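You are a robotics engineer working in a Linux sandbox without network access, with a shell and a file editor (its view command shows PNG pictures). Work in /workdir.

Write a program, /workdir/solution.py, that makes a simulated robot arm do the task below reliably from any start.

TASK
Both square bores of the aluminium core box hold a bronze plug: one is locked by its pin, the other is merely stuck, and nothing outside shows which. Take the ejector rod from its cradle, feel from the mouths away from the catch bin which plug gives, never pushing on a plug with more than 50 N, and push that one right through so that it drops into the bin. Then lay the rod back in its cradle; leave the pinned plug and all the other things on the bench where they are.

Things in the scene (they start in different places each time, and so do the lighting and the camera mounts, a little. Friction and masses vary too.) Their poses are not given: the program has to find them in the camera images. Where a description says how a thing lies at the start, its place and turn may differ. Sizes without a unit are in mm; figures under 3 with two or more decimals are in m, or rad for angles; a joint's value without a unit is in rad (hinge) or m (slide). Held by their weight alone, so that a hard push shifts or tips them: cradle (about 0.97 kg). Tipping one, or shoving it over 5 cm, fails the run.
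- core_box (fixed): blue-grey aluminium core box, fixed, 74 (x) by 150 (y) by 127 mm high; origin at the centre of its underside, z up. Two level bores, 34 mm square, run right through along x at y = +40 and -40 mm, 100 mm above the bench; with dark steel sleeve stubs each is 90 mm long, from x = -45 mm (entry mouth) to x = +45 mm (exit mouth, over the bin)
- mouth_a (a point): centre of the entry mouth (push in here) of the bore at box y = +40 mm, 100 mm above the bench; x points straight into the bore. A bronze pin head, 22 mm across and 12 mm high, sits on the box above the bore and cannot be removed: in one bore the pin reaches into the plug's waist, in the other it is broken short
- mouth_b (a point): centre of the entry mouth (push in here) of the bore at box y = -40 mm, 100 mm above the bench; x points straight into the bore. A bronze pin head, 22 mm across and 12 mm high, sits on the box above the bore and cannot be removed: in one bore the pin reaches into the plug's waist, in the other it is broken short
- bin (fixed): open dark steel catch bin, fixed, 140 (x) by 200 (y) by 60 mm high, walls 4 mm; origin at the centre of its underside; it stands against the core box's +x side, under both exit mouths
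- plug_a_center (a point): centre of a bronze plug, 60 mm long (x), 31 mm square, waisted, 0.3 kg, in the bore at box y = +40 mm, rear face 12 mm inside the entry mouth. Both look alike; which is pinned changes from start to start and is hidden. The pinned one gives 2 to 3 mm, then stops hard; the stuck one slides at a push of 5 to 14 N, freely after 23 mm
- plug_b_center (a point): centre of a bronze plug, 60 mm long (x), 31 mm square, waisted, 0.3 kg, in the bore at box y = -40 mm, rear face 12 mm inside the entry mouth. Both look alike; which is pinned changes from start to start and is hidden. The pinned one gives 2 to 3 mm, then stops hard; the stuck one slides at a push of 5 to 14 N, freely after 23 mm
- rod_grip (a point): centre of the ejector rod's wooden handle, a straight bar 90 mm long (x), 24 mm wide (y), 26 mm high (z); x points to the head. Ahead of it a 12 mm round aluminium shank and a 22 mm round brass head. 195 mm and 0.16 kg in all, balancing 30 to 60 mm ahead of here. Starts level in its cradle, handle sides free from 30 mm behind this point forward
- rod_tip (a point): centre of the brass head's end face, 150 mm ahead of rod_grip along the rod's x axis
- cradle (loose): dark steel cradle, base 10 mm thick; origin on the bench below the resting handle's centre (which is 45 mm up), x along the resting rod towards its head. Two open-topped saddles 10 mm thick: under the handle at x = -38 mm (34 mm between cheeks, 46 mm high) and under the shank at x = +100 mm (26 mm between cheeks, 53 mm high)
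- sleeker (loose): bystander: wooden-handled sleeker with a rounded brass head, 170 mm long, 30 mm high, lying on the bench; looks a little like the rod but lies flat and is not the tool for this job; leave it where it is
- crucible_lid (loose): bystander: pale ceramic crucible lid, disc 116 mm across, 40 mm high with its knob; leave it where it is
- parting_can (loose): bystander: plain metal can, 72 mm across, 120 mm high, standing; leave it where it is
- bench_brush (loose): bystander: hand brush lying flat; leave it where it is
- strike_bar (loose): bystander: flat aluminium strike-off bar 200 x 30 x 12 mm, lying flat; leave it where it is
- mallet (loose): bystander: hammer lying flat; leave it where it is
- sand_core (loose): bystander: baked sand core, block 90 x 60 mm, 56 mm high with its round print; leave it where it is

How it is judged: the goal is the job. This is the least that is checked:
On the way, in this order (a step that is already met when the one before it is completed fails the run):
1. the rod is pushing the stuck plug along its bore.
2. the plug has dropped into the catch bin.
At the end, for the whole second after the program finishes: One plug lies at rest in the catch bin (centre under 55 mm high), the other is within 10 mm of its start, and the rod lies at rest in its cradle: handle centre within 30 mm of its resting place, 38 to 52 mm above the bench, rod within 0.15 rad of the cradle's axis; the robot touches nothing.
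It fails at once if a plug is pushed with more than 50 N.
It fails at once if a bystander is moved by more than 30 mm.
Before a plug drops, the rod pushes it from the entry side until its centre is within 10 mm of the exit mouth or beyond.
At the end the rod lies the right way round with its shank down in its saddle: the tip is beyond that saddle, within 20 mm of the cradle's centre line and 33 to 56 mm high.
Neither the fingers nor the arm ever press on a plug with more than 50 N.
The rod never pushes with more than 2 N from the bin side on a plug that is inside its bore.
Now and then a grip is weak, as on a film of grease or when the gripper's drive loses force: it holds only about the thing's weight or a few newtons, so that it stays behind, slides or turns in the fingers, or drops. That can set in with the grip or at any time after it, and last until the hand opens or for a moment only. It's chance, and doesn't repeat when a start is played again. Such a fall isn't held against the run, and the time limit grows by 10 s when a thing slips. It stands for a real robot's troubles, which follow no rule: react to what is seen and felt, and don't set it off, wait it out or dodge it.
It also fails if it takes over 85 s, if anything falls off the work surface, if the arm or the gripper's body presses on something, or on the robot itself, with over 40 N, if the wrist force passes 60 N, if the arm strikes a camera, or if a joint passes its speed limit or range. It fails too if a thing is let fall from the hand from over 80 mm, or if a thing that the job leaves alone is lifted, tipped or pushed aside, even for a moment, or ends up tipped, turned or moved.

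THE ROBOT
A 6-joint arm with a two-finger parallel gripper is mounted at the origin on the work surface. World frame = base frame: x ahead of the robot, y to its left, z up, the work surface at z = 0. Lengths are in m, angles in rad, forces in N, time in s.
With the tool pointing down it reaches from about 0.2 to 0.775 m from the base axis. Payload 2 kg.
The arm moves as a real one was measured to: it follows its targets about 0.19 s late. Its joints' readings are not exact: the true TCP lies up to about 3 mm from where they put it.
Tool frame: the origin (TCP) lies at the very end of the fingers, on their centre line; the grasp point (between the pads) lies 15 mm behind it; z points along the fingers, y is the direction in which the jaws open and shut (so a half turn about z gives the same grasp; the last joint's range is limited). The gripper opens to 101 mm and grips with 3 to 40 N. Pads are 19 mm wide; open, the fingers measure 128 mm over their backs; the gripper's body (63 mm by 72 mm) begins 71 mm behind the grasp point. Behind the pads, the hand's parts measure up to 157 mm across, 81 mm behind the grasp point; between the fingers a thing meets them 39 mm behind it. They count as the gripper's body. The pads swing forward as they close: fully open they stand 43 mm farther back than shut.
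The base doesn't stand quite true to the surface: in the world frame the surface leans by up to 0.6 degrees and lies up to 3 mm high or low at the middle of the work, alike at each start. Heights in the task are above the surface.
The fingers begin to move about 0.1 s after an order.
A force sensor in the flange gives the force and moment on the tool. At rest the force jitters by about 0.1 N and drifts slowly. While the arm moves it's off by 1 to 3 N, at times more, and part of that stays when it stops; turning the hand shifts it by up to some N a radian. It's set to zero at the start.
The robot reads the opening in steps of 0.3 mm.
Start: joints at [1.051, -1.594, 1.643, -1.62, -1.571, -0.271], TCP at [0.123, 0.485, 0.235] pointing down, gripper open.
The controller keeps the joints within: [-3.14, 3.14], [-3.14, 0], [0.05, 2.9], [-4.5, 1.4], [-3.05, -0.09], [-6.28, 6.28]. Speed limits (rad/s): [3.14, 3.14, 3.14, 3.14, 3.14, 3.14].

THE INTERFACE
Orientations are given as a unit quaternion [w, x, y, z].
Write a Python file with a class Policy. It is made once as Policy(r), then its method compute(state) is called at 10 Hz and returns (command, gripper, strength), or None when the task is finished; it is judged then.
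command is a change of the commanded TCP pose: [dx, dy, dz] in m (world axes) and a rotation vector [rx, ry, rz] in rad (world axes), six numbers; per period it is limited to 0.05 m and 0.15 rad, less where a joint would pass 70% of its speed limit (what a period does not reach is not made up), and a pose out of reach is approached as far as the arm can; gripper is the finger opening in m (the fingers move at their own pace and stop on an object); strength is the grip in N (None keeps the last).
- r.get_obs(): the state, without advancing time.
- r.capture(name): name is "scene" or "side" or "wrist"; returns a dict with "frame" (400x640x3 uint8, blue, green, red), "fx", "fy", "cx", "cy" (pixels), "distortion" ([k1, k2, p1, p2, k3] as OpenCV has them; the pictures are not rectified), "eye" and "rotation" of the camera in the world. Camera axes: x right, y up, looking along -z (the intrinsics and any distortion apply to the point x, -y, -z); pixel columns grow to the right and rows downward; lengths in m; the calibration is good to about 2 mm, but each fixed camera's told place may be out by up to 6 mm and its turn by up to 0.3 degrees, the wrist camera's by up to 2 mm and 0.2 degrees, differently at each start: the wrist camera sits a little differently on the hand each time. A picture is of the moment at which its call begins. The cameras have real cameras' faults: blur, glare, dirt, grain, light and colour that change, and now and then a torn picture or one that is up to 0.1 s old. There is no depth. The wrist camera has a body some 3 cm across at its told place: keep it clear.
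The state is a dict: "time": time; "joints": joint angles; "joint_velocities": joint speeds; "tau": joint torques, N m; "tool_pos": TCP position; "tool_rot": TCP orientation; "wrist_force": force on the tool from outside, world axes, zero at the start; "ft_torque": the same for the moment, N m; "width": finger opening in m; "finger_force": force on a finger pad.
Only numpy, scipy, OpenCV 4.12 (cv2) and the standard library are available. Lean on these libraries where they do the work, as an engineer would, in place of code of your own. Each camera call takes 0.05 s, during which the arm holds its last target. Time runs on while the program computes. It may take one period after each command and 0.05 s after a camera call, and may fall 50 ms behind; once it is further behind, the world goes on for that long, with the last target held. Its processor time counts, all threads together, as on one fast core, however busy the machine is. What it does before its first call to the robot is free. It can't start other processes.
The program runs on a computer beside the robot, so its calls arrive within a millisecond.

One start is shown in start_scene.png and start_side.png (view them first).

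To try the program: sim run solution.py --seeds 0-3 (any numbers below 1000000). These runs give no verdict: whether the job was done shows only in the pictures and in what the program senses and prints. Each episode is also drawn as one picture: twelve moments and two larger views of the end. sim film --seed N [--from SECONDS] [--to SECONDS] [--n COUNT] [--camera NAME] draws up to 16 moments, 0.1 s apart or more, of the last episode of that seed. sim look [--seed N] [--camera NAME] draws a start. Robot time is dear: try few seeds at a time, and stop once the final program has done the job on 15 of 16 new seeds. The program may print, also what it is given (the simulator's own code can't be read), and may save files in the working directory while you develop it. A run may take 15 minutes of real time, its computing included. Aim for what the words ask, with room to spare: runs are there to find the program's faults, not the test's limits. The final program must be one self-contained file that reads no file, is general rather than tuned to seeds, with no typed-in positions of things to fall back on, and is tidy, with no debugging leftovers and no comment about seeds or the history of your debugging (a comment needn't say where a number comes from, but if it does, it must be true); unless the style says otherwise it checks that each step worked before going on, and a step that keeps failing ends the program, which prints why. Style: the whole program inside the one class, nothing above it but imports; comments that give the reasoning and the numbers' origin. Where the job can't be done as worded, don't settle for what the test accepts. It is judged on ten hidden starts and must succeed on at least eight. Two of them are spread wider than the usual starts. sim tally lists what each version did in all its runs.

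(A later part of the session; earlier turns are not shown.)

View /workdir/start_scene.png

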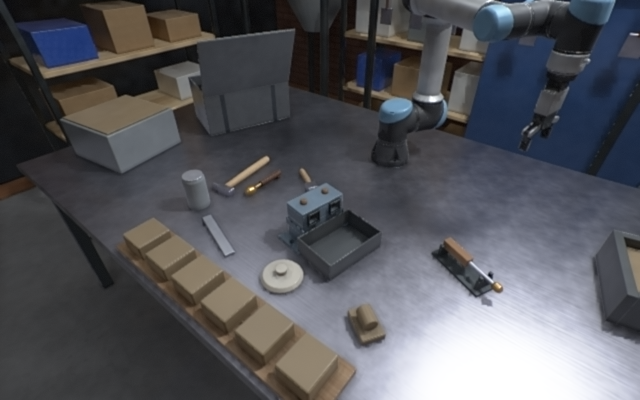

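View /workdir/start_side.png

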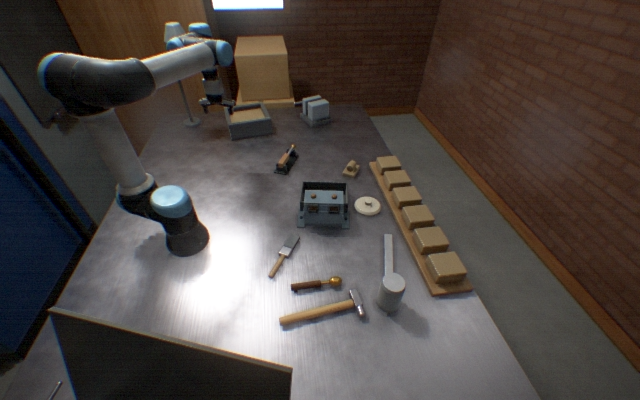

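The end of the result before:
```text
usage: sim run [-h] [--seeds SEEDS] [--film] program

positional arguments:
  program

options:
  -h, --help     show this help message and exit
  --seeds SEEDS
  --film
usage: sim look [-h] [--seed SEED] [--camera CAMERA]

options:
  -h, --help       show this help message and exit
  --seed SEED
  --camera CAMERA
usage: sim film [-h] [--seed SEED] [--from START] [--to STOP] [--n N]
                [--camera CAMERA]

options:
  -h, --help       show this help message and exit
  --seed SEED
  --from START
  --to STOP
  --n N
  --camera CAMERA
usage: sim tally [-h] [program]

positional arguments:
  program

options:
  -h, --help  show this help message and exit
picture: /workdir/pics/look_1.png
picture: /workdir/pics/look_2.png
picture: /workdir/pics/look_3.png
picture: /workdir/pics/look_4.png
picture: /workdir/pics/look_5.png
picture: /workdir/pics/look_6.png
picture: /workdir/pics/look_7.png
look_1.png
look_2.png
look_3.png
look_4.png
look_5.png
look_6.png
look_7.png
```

```bash
cd /workdir; python3 -c "
import cv2,numpy as np
ims=[cv2.imread(f'pics/look_{i}.png') for i in range(1,8)]
print([i.shape for i in ims])
cv2.imwrite('m.png',np.vstack([np.hstack(ims[0:2]),np.hstack(ims[2:4]),np.hstack(ims[4:6])]))"
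```

View /workdir/m.png

View /workdir/pics/look_7.png

```text
[(400, 640, 3), (400, 640, 3), (400, 640, 3), (400, 640, 3), (400, 640, 3), (400, 640, 3), (400, 640, 3)]
```

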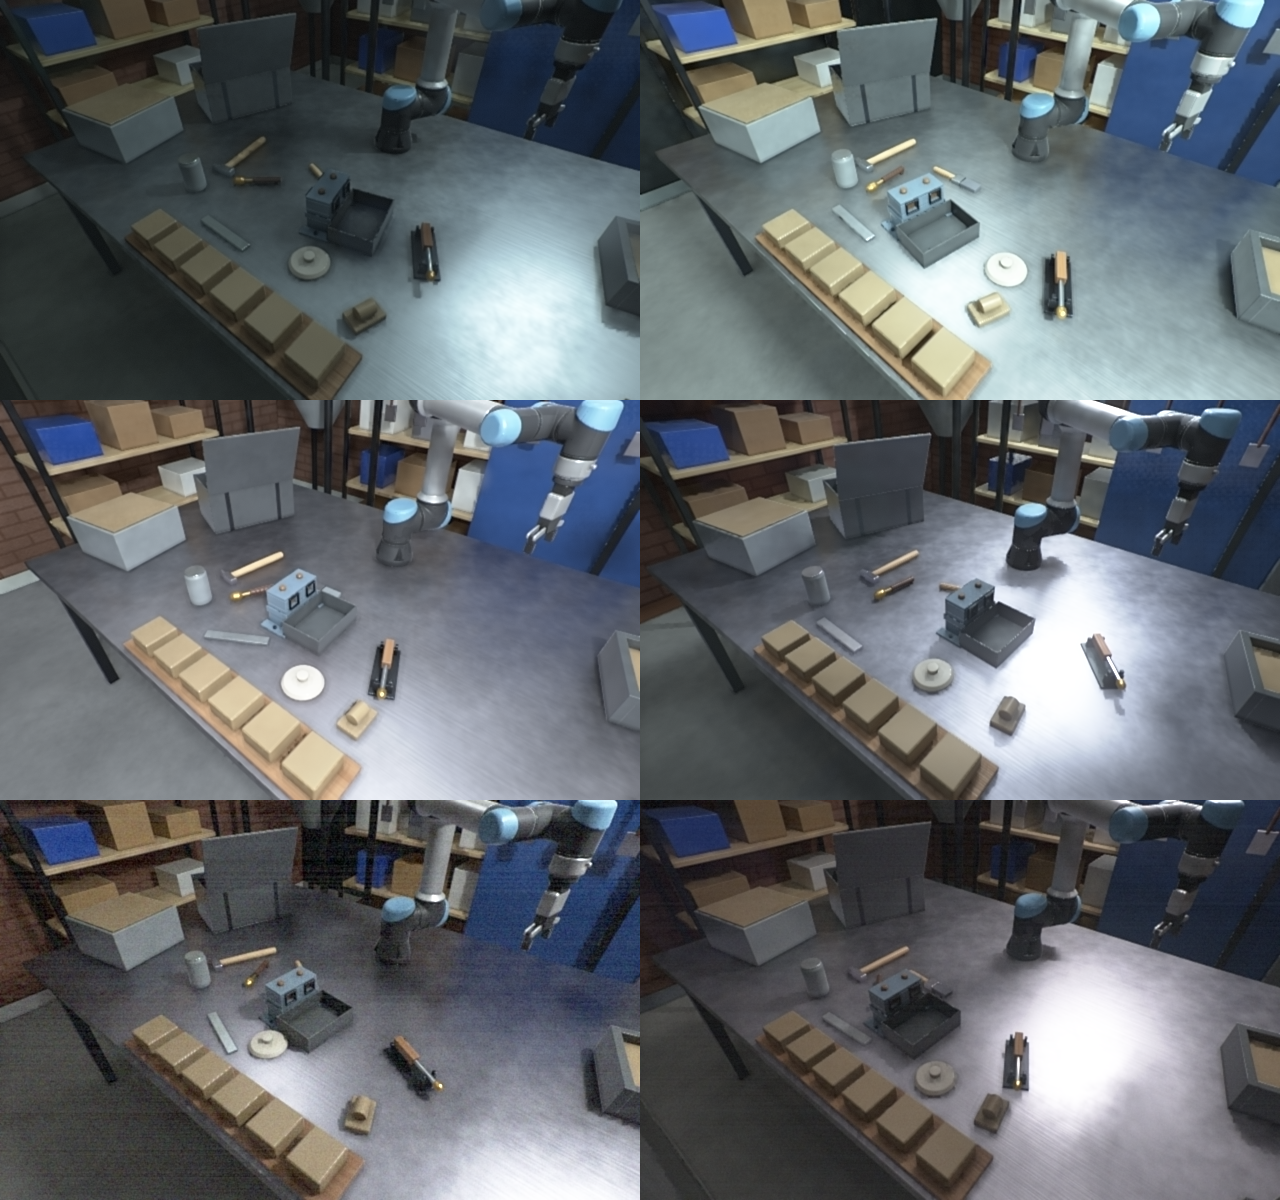

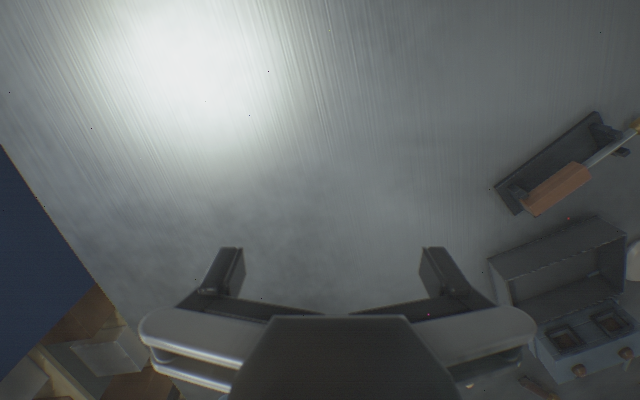

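```bash
cd /workdir; mkdir -p d; cat > probe1.py <<'E'
import numpy as np, cv2, pickle, time
from scipy.spatial.transform import Rotation as R
class Policy:
    def __init__(s,r):
        s.r=r; s.g=s.run(); s.log=[]
    def compute(s,st):
        s.st=st
        return next(s.g,None)
    def snap(s,n,tag):
        c=s.r.capture(n); s.log.append((tag,n,c,s.r.get_obs()))
        if tag=='start': print(n,{k:v for k,v in c.items() if k!='frame'})
    def go(s,p,Rm,w=0.1):
        n=int(max(np.linalg.norm(p-s.p)/0.025,(Rm*s.R.inv()).magnitude()/0.1,3))+1
        d=(p-s.p)/n; rv=(Rm*s.R.inv()).as_rotvec()/n
        for i in range(n): yield (np.r_[d,rv],w,20)
        s.p=p;s.R=Rm
        for i in range(6): yield (np.zeros(6),w,20)
        print(s.st['time'],p,s.st['tool_pos'],s.st['joints'],s.st['wrist_force'])
    def run(s):
        st=s.st; print(st)
        s.p=np.array(st['tool_pos']); s.R=R.from_quat(st['tool_rot'],scalar_first=True); print(s.R.as_matrix())
        for n in('scene','side','wrist'): s.snap(n,'start')
        def down(a): return R.from_euler('z',a)*R.from_euler('x',np.pi)
        for i,(p,a) in enumerate([((.38,.25,.25),np.pi),((.42,.25,.15),np.pi),((.42,-.05,.3),np.pi),((.45,-.2,.25),1.5*np.pi)]):
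            a0=np.arctan2(*s.R.as_matrix()[1::-1,0]); 
            if i==0: print('a0',a0); A=round(a0/np.pi)*np.pi-np.pi if False else 0
            yield from s.go(np.array(p),down(a))
            s.snap('wrist',f'v{i}')
        pickle.dump(s.log,open(f'd/p1_{int(time.time()*10)}.pkl','wb'))
E
sim run probe1.py --seeds 1; ls d pics
```

```text
seed 1: ran (9.45 s)
  peaks (forces smoothed over 0.04 s; joint_speed as a share of its limit): {'wrist_N': 1.25, 'joint_speed': 0.44}
  printed:
    {'time': 0.0, 'joints': array([ 1.050696, -1.5939  ,  1.6434  , -1.6203  , -1.5708  , -0.271296]), 'joint_velocities': array([-0.00072069,  0.00032279, -0.00253736,  0.0001348 ,  0.00293106,
            0.00237185]), 'tau': array([ 6.66556286e-02, -2.17166025e+01, -2.24982071e+01, -2.40202499e+00,
            4.66882412e-03,  1.04364635e-02]), 'tool_pos': array([0.12311051, 0.48459998, 0.23499387]), 'tool_rot': array([1.00115436e-06, 7.89381175e-01, 6.13903380e-01, 2.39664511e-06]), 'wrist_force': array([0., 0., 0.]), 'ft_torque': array([0.00489055, 0.00326018, 0.00184281]), 'finger_force': 0.0, 'width': 0.1007}
    [[ 2.46245280e-01  9.69207543e-01  5.01295717e-06]
     [ 9.69207543e-01 -2.46245280e-01  1.36203225e-06]
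     [ 2.55450898e-06  4.52320189e-06 -1.00000000e+00]]
    scene {'fx': 356.4222222222222, 'fy': 356.4222222222222, 'cx': 319.5, 'cy': 199.5, 'distortion': array([-0.05,  0.06,  0.  ,  0.  ,  0.  ]), 'eye': array([1.15790262, 0.55569808, 0.76831474]), 'rotation': array([0.39540218, 0.17599091, 0.3788081 , 0.81803957])}
    side {'fx': 291.7277777777778, 'fy': 291.7277777777778, 'cx': 318.5, 'cy': 200.09444444444443, 'distortion': array([0., 0., 0., 0., 0.]), 'eye': array([ 0.39435631, -0.81019914,  0.85427685]), 'rotation': array([ 0.9096247 ,  0.41101281, -0.02227028, -0.05617301])}
    wrist {'fx': 278.11111111111114, 'fy': 282.05555555555554, 'cx': 319.5, 'cy': 199.5, 'distortion': array([-0.0428, -0.001 ,  0.    ,  0.    ,  0.    ]), 'eye': array([0.14123611, 0.58320487, 0.40829872]), 'rotation': array([ 0.96818104, -0.21755793,  0.0274629 , -0.12058111])}
    a0 1.3219919999990297
    2.65 [0.38 0.25 0.25] [0.37993255 0.25006692 0.24999605] [ 0.283068 -1.706136  1.70772  -1.572384 -1.5708   -2.857944] [-0.17161947  8.65857098 -0.04273186]
    3.8 [0.42 0.25 0.15] [0.41995112 0.24999771 0.15009303] [ 0.259224 -1.589244  1.858644 -1.84014  -1.5708   -2.882376] [ 0.60781539  8.56621698 -0.53289234]
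    5.85 [ 0.42 -0.05  0.3 ] [ 0.42000653 -0.04989315  0.29993866] [-0.440604 -1.777032  1.6377   -1.431468 -1.5708   -3.582168] [-0.04631735  8.05007682  0.07163496]
    8.1 [ 0.45 -0.2   0.25] [ 0.44998834 -0.19994979  0.25001275] [-0.693744 -1.613508  1.623972 -1.581252 -1.5708   -5.405556] [-6.38848518  7.08553529  0.53658621]
seed 1 drawn, picture: /workdir/pics/film_1_1.png
1 run
d:
p1_17992179173.pkl

pics:
film_1_1.png
look_1.png
look_2.png
look_3.png
look_4.png
look_5.png
look_6.png
look_7.png
```

```bash
cd /workdir; python3 -c "
import cv2,numpy as np,pickle,glob
from scipy.spatial.transform import Rotation as R
L=pickle.load(open(glob.glob('d/p1*')[0],'rb'))
ims=[l[2]['frame'] for l in L[3:]]
for t,n,c,o in L[2:]:
  T=R.from_quat(o['tool_rot'],scalar_first=True)
  print(T.inv().apply(c['eye']-o['tool_pos']),(T.inv()*R.from_quat(c['rotation'],scalar_first=True)).as_matrix().round(3))
cv2.imwrite('m.png',cv2.resize(np.vstack([np.hstack(ims[0:2]),np.hstack(ims[2:4])]),None,fx=1.5,fy=1.5,interpolation=cv2.INTER_CUBIC))"
```

View /workdir/m.png

View /workdir/pics/film_1_1.png

```text
[ 0.10003238 -0.00671273 -0.17330462] [[ 0.001  0.904  0.428]
 [ 1.    -0.001  0.   ]
 [ 0.001  0.428 -0.904]]
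[ 0.1000635  -0.00665848 -0.17330052] [[ 0.001  0.904  0.428]
 [ 1.    -0.001  0.   ]
 [ 0.001  0.428 -0.904]]
[ 0.10004768 -0.00670811 -0.17334734] [[ 0.001  0.904  0.428]
 [ 1.    -0.001  0.   ]
 [ 0.001  0.428 -0.904]]
[ 0.10002803 -0.00666192 -0.17327704] [[ 0.001  0.904  0.428]
 [ 1.    -0.001  0.   ]
 [ 0.001  0.428 -0.904]]
[ 0.1000132  -0.00668493 -0.17330719] [[ 0.001  0.904  0.428]
 [ 1.    -0.001  0.   ]
 [ 0.001  0.428 -0.904]]
```

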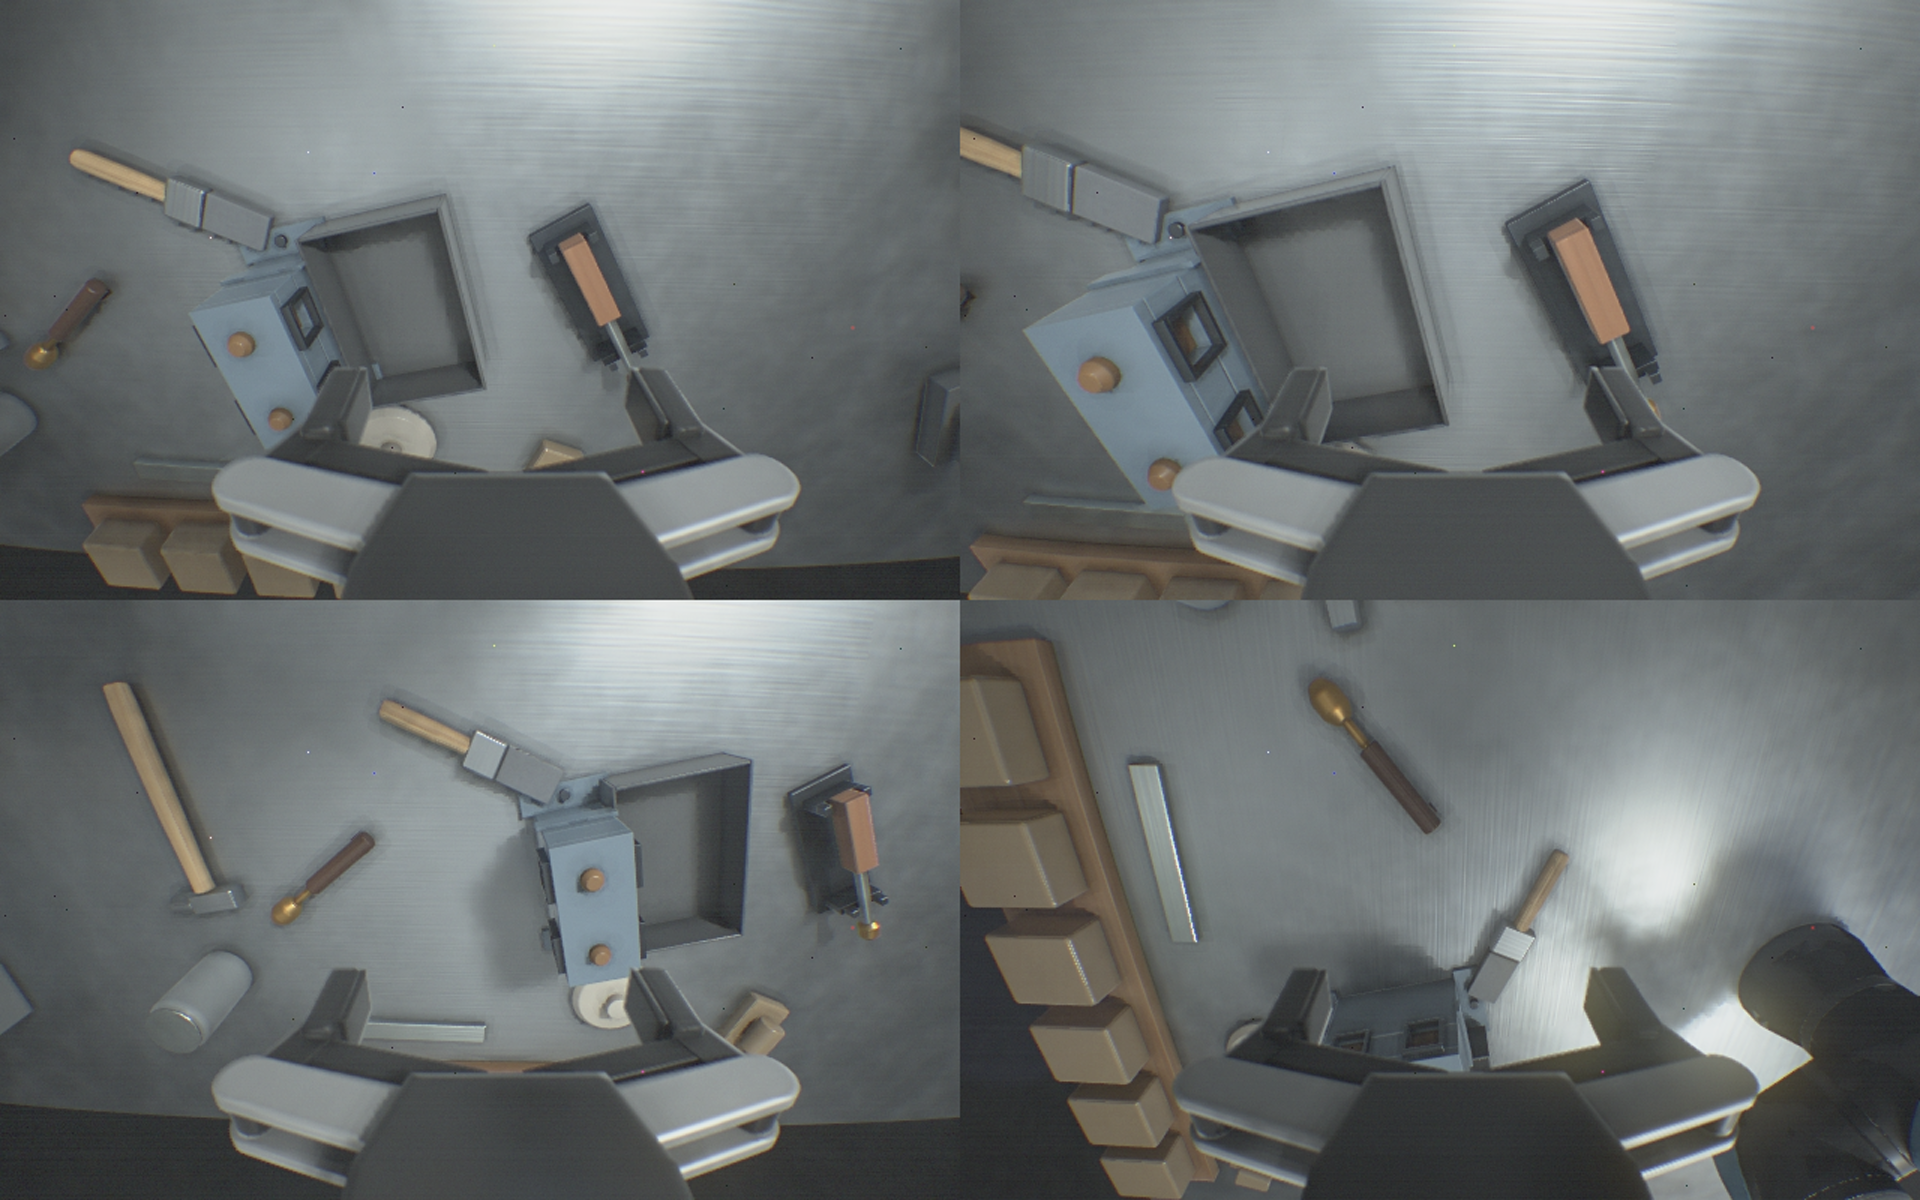

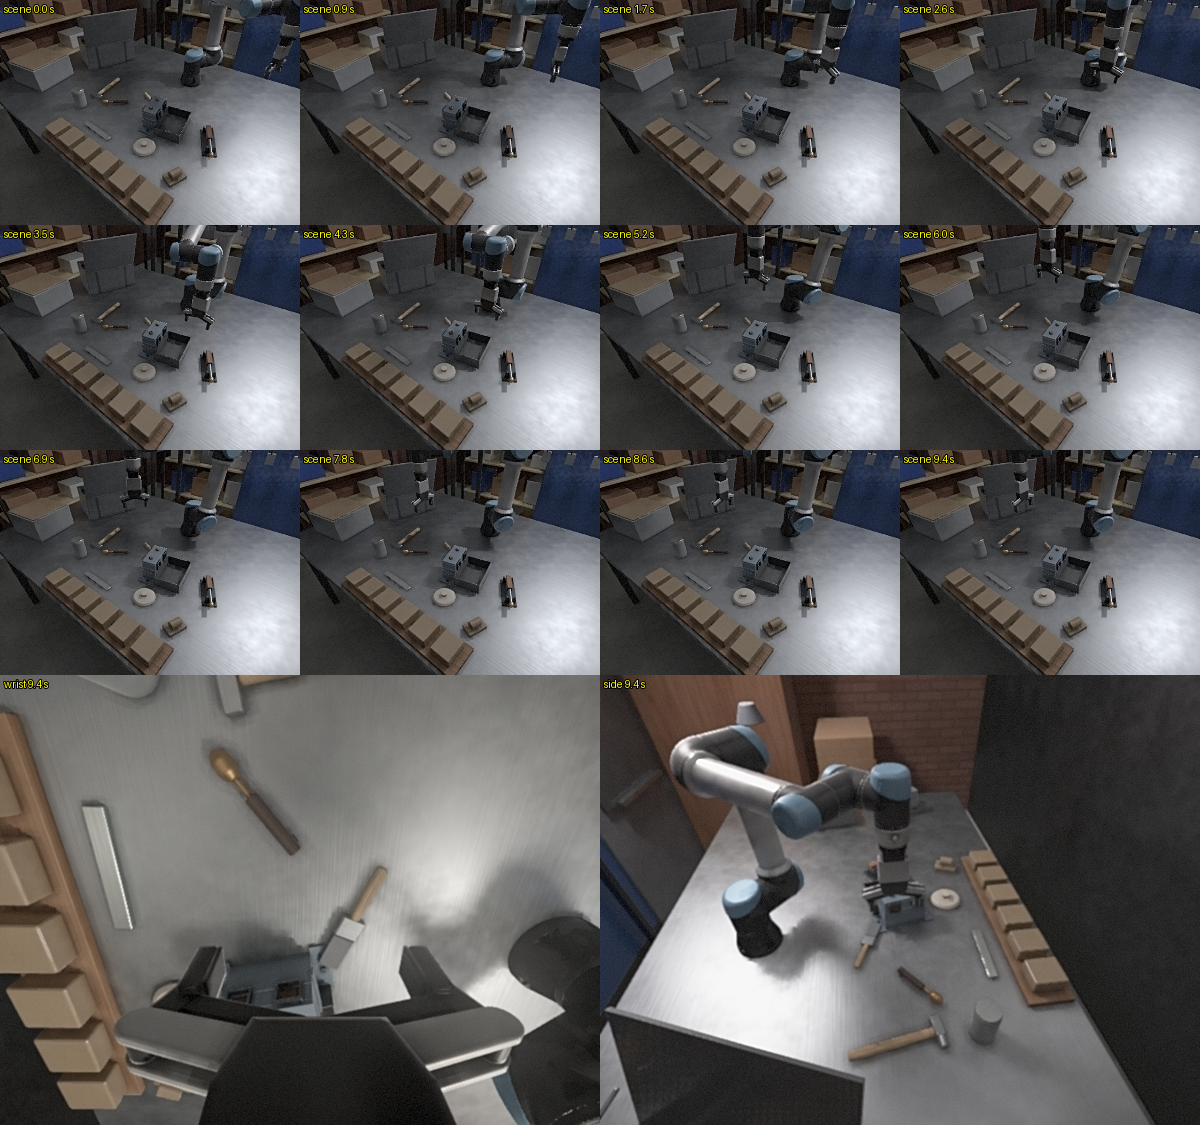

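```bash
cd /workdir; cat > probe2.py <<'E'
import numpy as np, cv2, pickle, time,glob
from scipy.spatial.transform import Rotation as R
class Policy:
    def __init__(s,r):
        s.r=r; s.g=s.run(); s.log=[]
    def compute(s,st):
        s.st=st
        return next(s.g,None)
    def snap(s,n,tag):
        c=s.r.capture(n); s.log.append((tag,n,c,s.r.get_obs()))
    def go(s,p,Rm,w=0.1):
        n=int(max(np.linalg.norm(p-s.p)/0.03,(Rm*s.R.inv()).magnitude()/0.1,3))+1
        d=(p-s.p)/n; rv=(Rm*s.R.inv()).as_rotvec()/n
        for i in range(n): yield (np.r_[d,rv],w,20)
        s.p=p;s.R=Rm
        for i in range(5): yield (np.zeros(6),w,20)
    def run(s):
        st=s.st
        s.p=np.array(st['tool_pos']); s.R=R.from_quat(st['tool_rot'],scalar_first=True)
        for n in('scene','side','wrist','scene','side'): s.snap(n,'start')
        def down(a,t): return R.from_euler('z',a)*R.from_euler('y',-t)*R.from_euler('x',np.pi)
        yield from s.go(np.array((.42,.15,.33)),down(0,.45))
        s.snap('wrist','over')
        pickle.dump(s.log,open(f'd/p2_{int(time.time()*100)}.pkl','wb'))
E
sim run probe2.py --seeds 10-21 | grep -v picture; ls d
```

```text
seed 10: ran (3.7 s)
  peaks (forces smoothed over 0.04 s; joint_speed as a share of its limit): {'wrist_N': 1.53, 'joint_speed': 0.22}
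seed 11: ran (3.7 s)
  peaks (forces smoothed over 0.04 s; joint_speed as a share of its limit): {'wrist_N': 1.53, 'joint_speed': 0.22}
seed 12: ran (3.7 s)
  peaks (forces smoothed over 0.04 s; joint_speed as a share of its limit): {'wrist_N': 1.53, 'joint_speed': 0.22}
seed 13: ran (3.7 s)
  peaks (forces smoothed over 0.04 s; joint_speed as a share of its limit): {'wrist_N': 1.53, 'joint_speed': 0.22}
seed 14: ran (3.7 s)
  peaks (forces smoothed over 0.04 s; joint_speed as a share of its limit): {'wrist_N': 1.53, 'joint_speed': 0.22}
seed 15: ran (3.7 s)
  peaks (forces smoothed over 0.04 s; joint_speed as a share of its limit): {'wrist_N': 1.53, 'joint_speed': 0.22}
seed 16: ran (3.7 s)
  peaks (forces smoothed over 0.04 s; joint_speed as a share of its limit): {'wrist_N': 1.53, 'joint_speed': 0.22}
seed 17: ran (3.7 s)
  peaks (forces smoothed over 0.04 s; joint_speed as a share of its limit): {'wrist_N': 1.53, 'joint_speed': 0.22}
seed 18: ran (3.7 s)
  peaks (forces smoothed over 0.04 s; joint_speed as a share of its limit): {'wrist_N': 1.53, 'joint_speed': 0.22}
seed 19: ran (3.7 s)
  peaks (forces smoothed over 0.04 s; joint_speed as a share of its limit): {'wrist_N': 1.53, 'joint_speed': 0.22}
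seed 20: ran (3.7 s)
  peaks (forces smoothed over 0.04 s; joint_speed as a share of its limit): {'wrist_N': 1.53, 'joint_speed': 0.22}
seed 21: ran (3.7 s)
  peaks (forces smoothed over 0.04 s; joint_speed as a share of its limit): {'wrist_N': 1.53, 'joint_speed': 0.22}
12 run
p1_17992179173.pkl
p2_179921801927.pkl
p2_179921801973.pkl
p2_179921801984.pkl
p2_179921802065.pkl
p2_179921803820.pkl
p2_179921803974.pkl
p2_179921804081.pkl
p2_179921804301.pkl
p2_179921805816.pkl
p2_179921805959.pkl
p2_179921806043.pkl
p2_179921806400.pkl
```

```bash
cd /workdir; python3 -c "
import cv2,numpy as np,pickle,glob
Ls=[pickle.load(open(f,'rb')) for f in sorted(glob.glob('d/p2*'))]
for k,n in((5,'m'),(1,'m2')):
  ims=[L[k][2]['frame'] for L in Ls]
  cv2.imwrite(n+'.png',np.vstack([np.hstack(ims[i:i+3]) for i in range(0,12,3)]))"
```

View /workdir/m.png

View /workdir/m2.png

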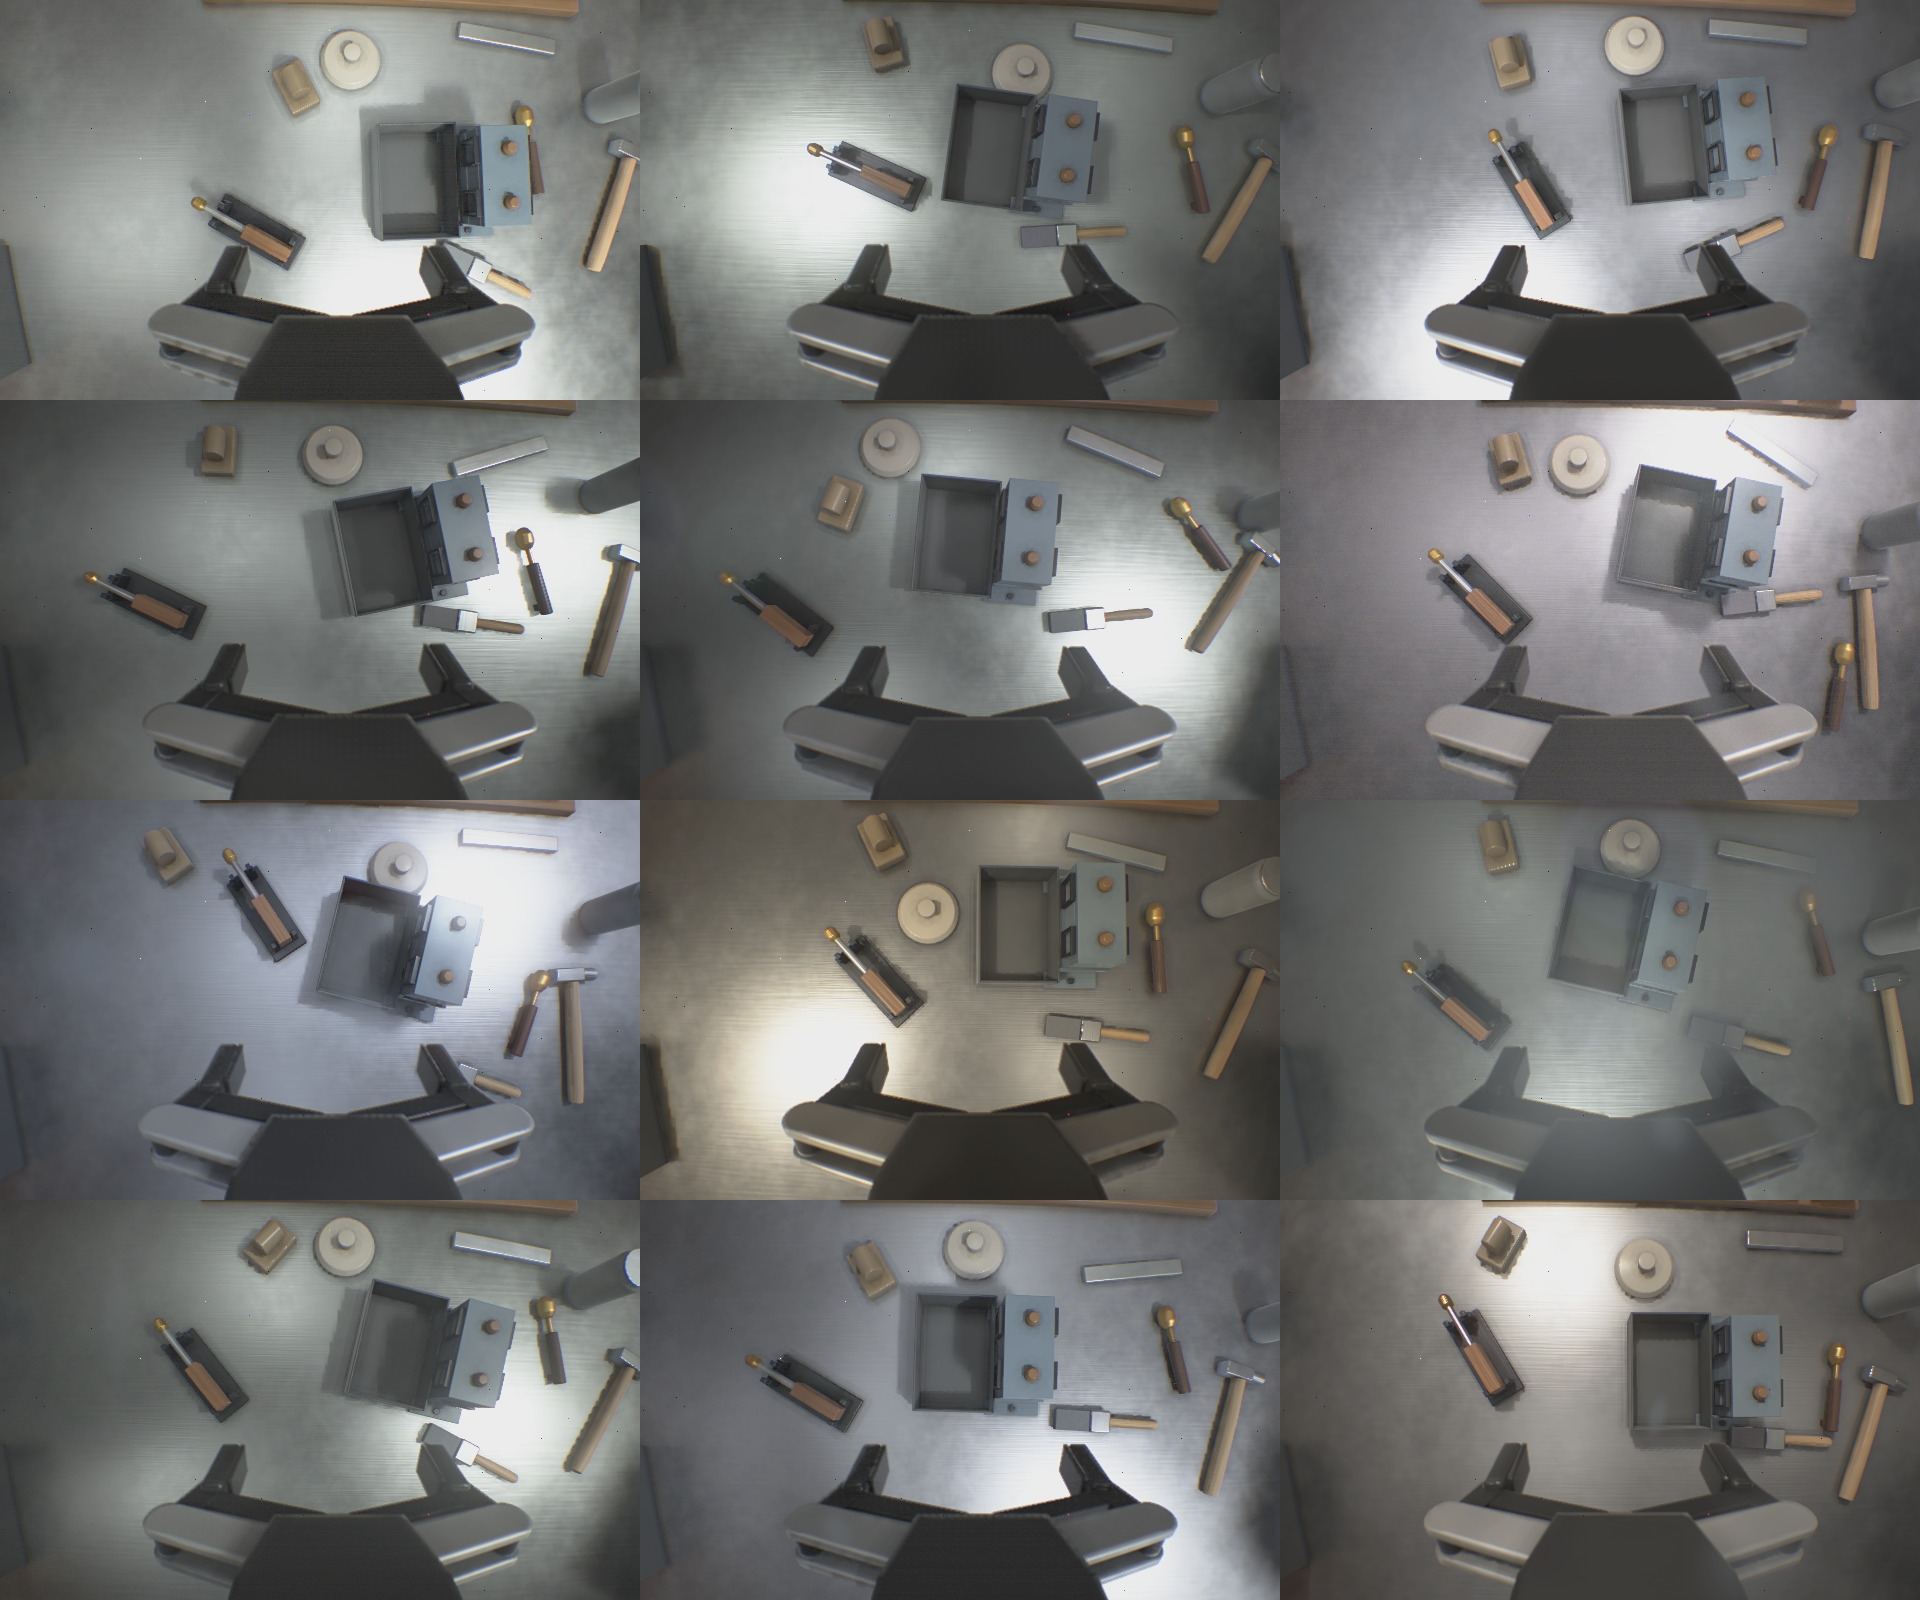

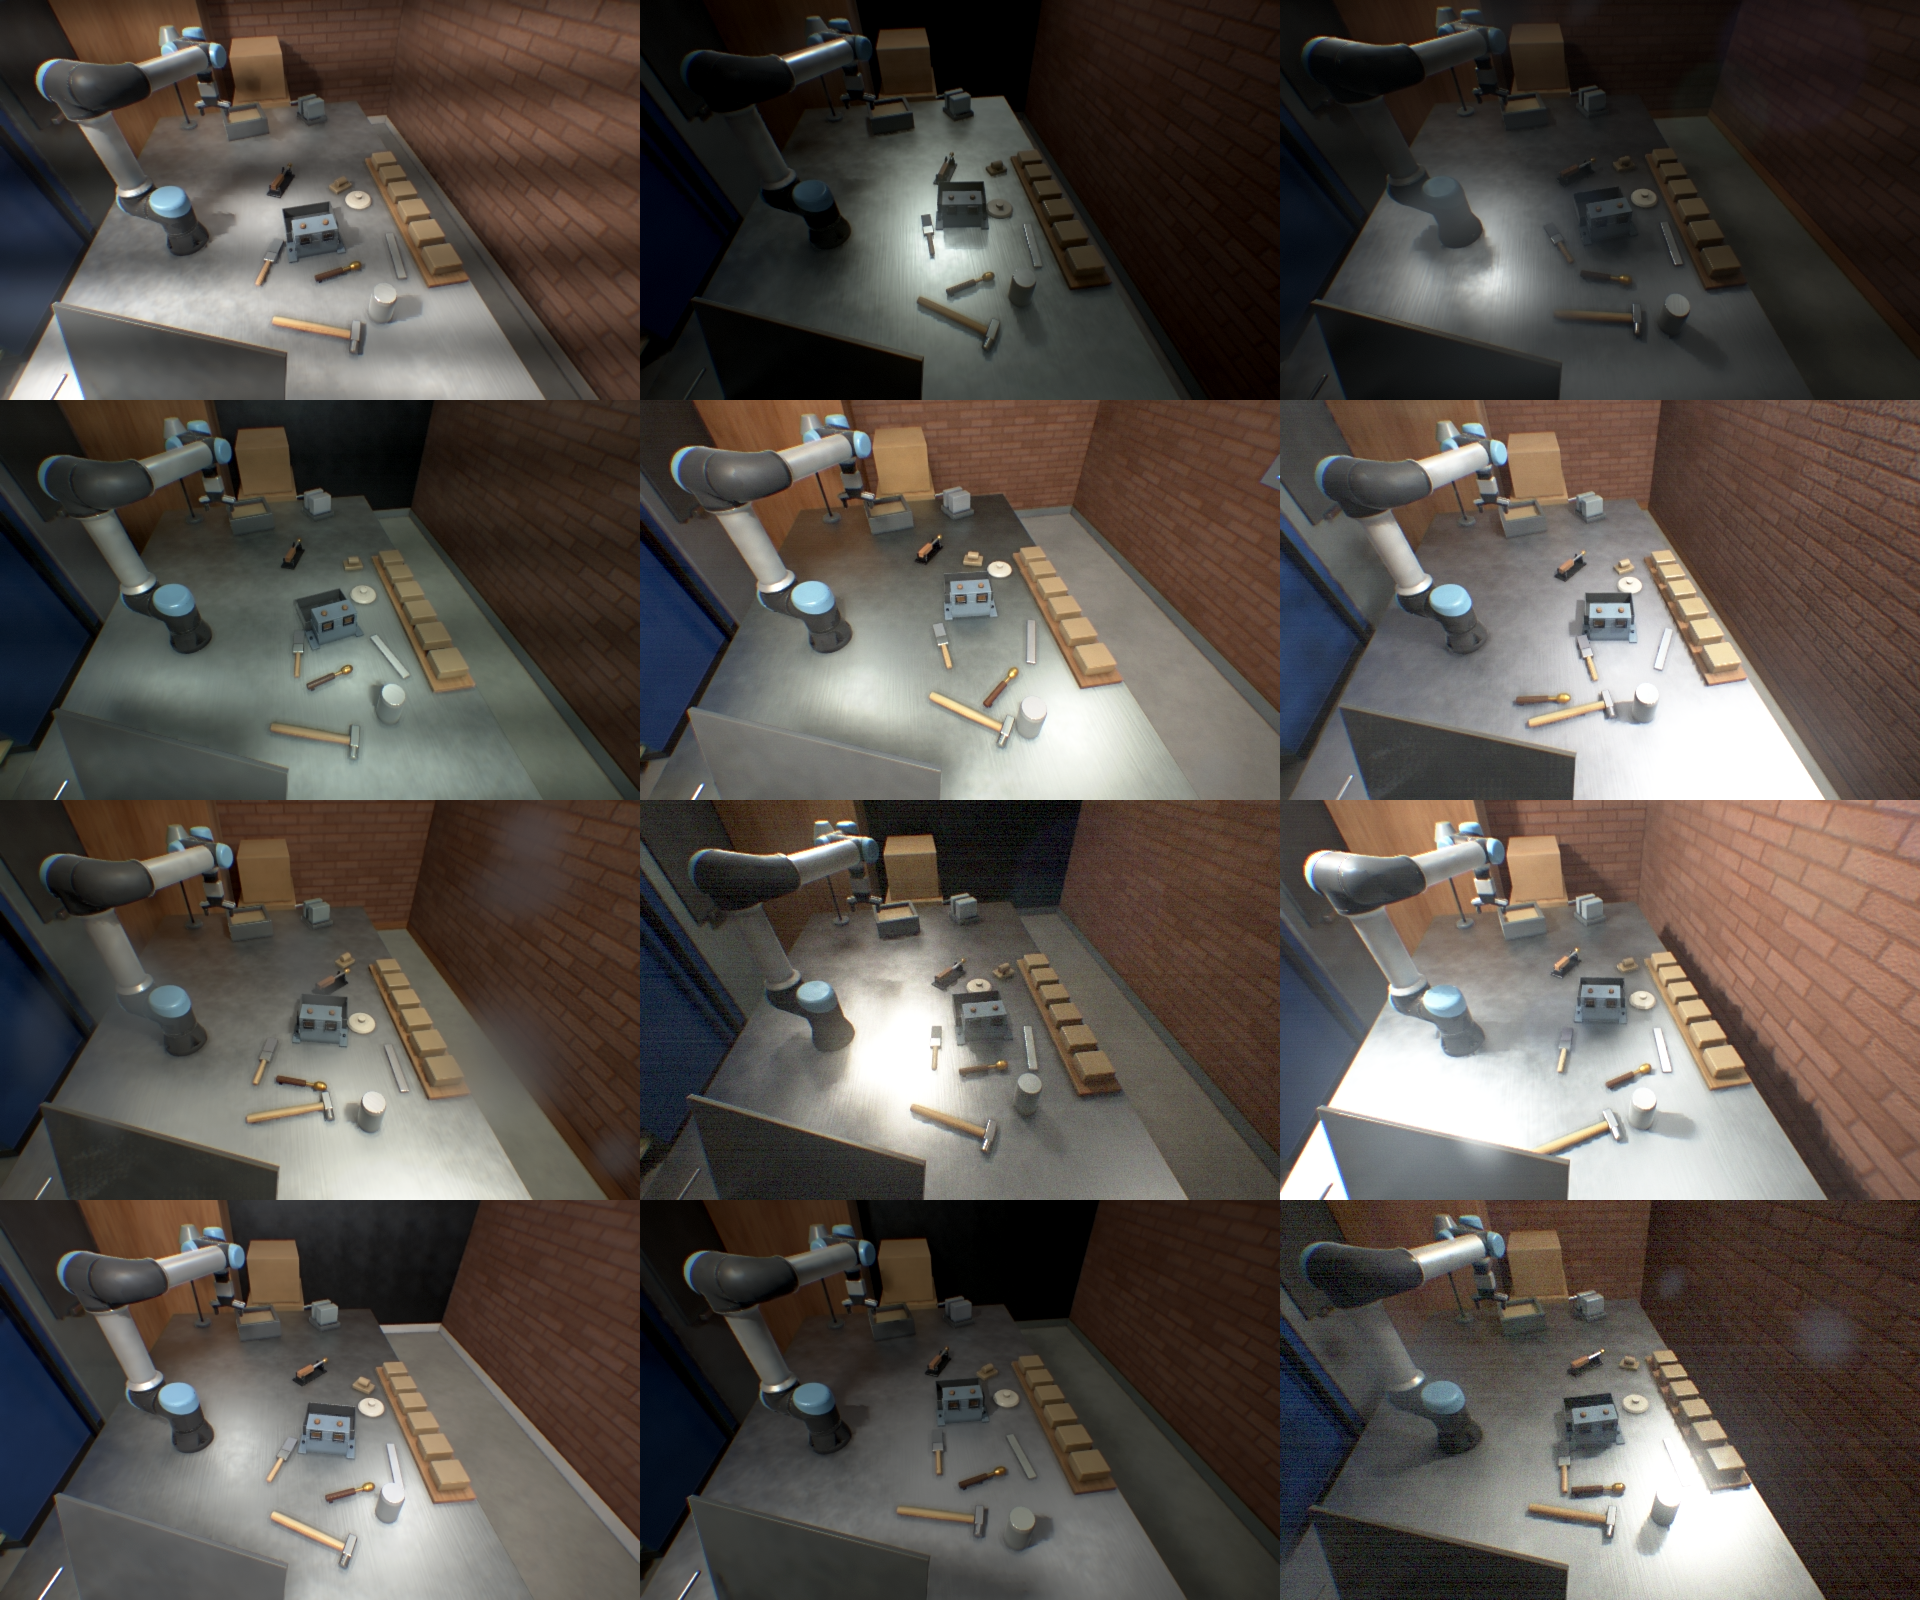

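```bash
cd /workdir; cat > t1.py <<'E'
import cv2,numpy as np,pickle,glob,time
from scipy.spatial.transform import Rotation as R
def proj(c,P):
    q=(P-c['eye'])@R.from_quat(c['rotation'],scalar_first=True).as_matrix()
    z=np.maximum(-q[...,2],1e-3);x=q[...,0]/z;y=-q[...,1]/z
    r2=np.minimum(x*x+y*y,4);k=c['distortion'];f=1+r2*(k[0]+r2*(k[1]+r2*k[4]))
    return np.stack([c['fx']*x*f+c['cx'],c['fy']*y*f+c['cy']],-1)
def feat(c):
    l=np.log(cv2.GaussianBlur(c['frame'].astype(np.float32),(0,0),.8)+15)
    f=np.dstack([l[...,2]-l[...,0],2*(l[...,2]-l[...,1]),l.mean(2)*.3])
    return f
def top(views,z,cx=.48,cy=.08,n=240,res=.004):
    g=(np.arange(n)-(n-1)/2)*res
    P=np.dstack([*np.meshgrid(cx+g,cy+g),np.full((n,n),z)])
    S=0;W=1e-3
    for name,c in views:
        uv=proj(c,P).astype(np.float32)
        ok=(uv[...,0]>0)&(uv[...,0]<639)&(uv[...,1]>0)&(uv[...,1]<(245 if name=='wrist' else 399))
        f=cv2.remap(feat(c),uv,None,cv2.INTER_LINEAR)
        f-=np.median(f[ok],0)
        w=cv2.blur(cv2.erode(ok.astype(np.float32),np.ones((5,5))),(5,5))[...,None]*{'wrist':3,'scene':1,'side':.5}[name]
        S=S+f*w;W=W+w
    return (S/W).astype(np.float32)
if __name__=='__main__':
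  Ls=[pickle.load(open(f,'rb')) for f in sorted(glob.glob('d/p2*'))]
  for z,n in((.058,'m'),(.13,'m2')):
    ims=[]
    for L in Ls:
        t=top([(l[1],l[2]) for l in (L[0],L[1],L[5])],z)
        ims.append(cv2.resize(np.hstack([np.clip(128+t[...,k]*200,0,255) for k in range(3)]),None,fx=.9,fy=.9))
    cv2.imwrite(n+'.png',np.vstack([np.hstack(ims[i:i+3]) for i in range(0,12,3)]))
E
python3 t1.py
```

View /workdir/m.png

View /workdir/m2.png

```text
[ WARN:0@1.486] global loadsave.cpp:1063 imwrite_ Unsupported depth image for selected encoder is fallbacked to CV_8U.
```

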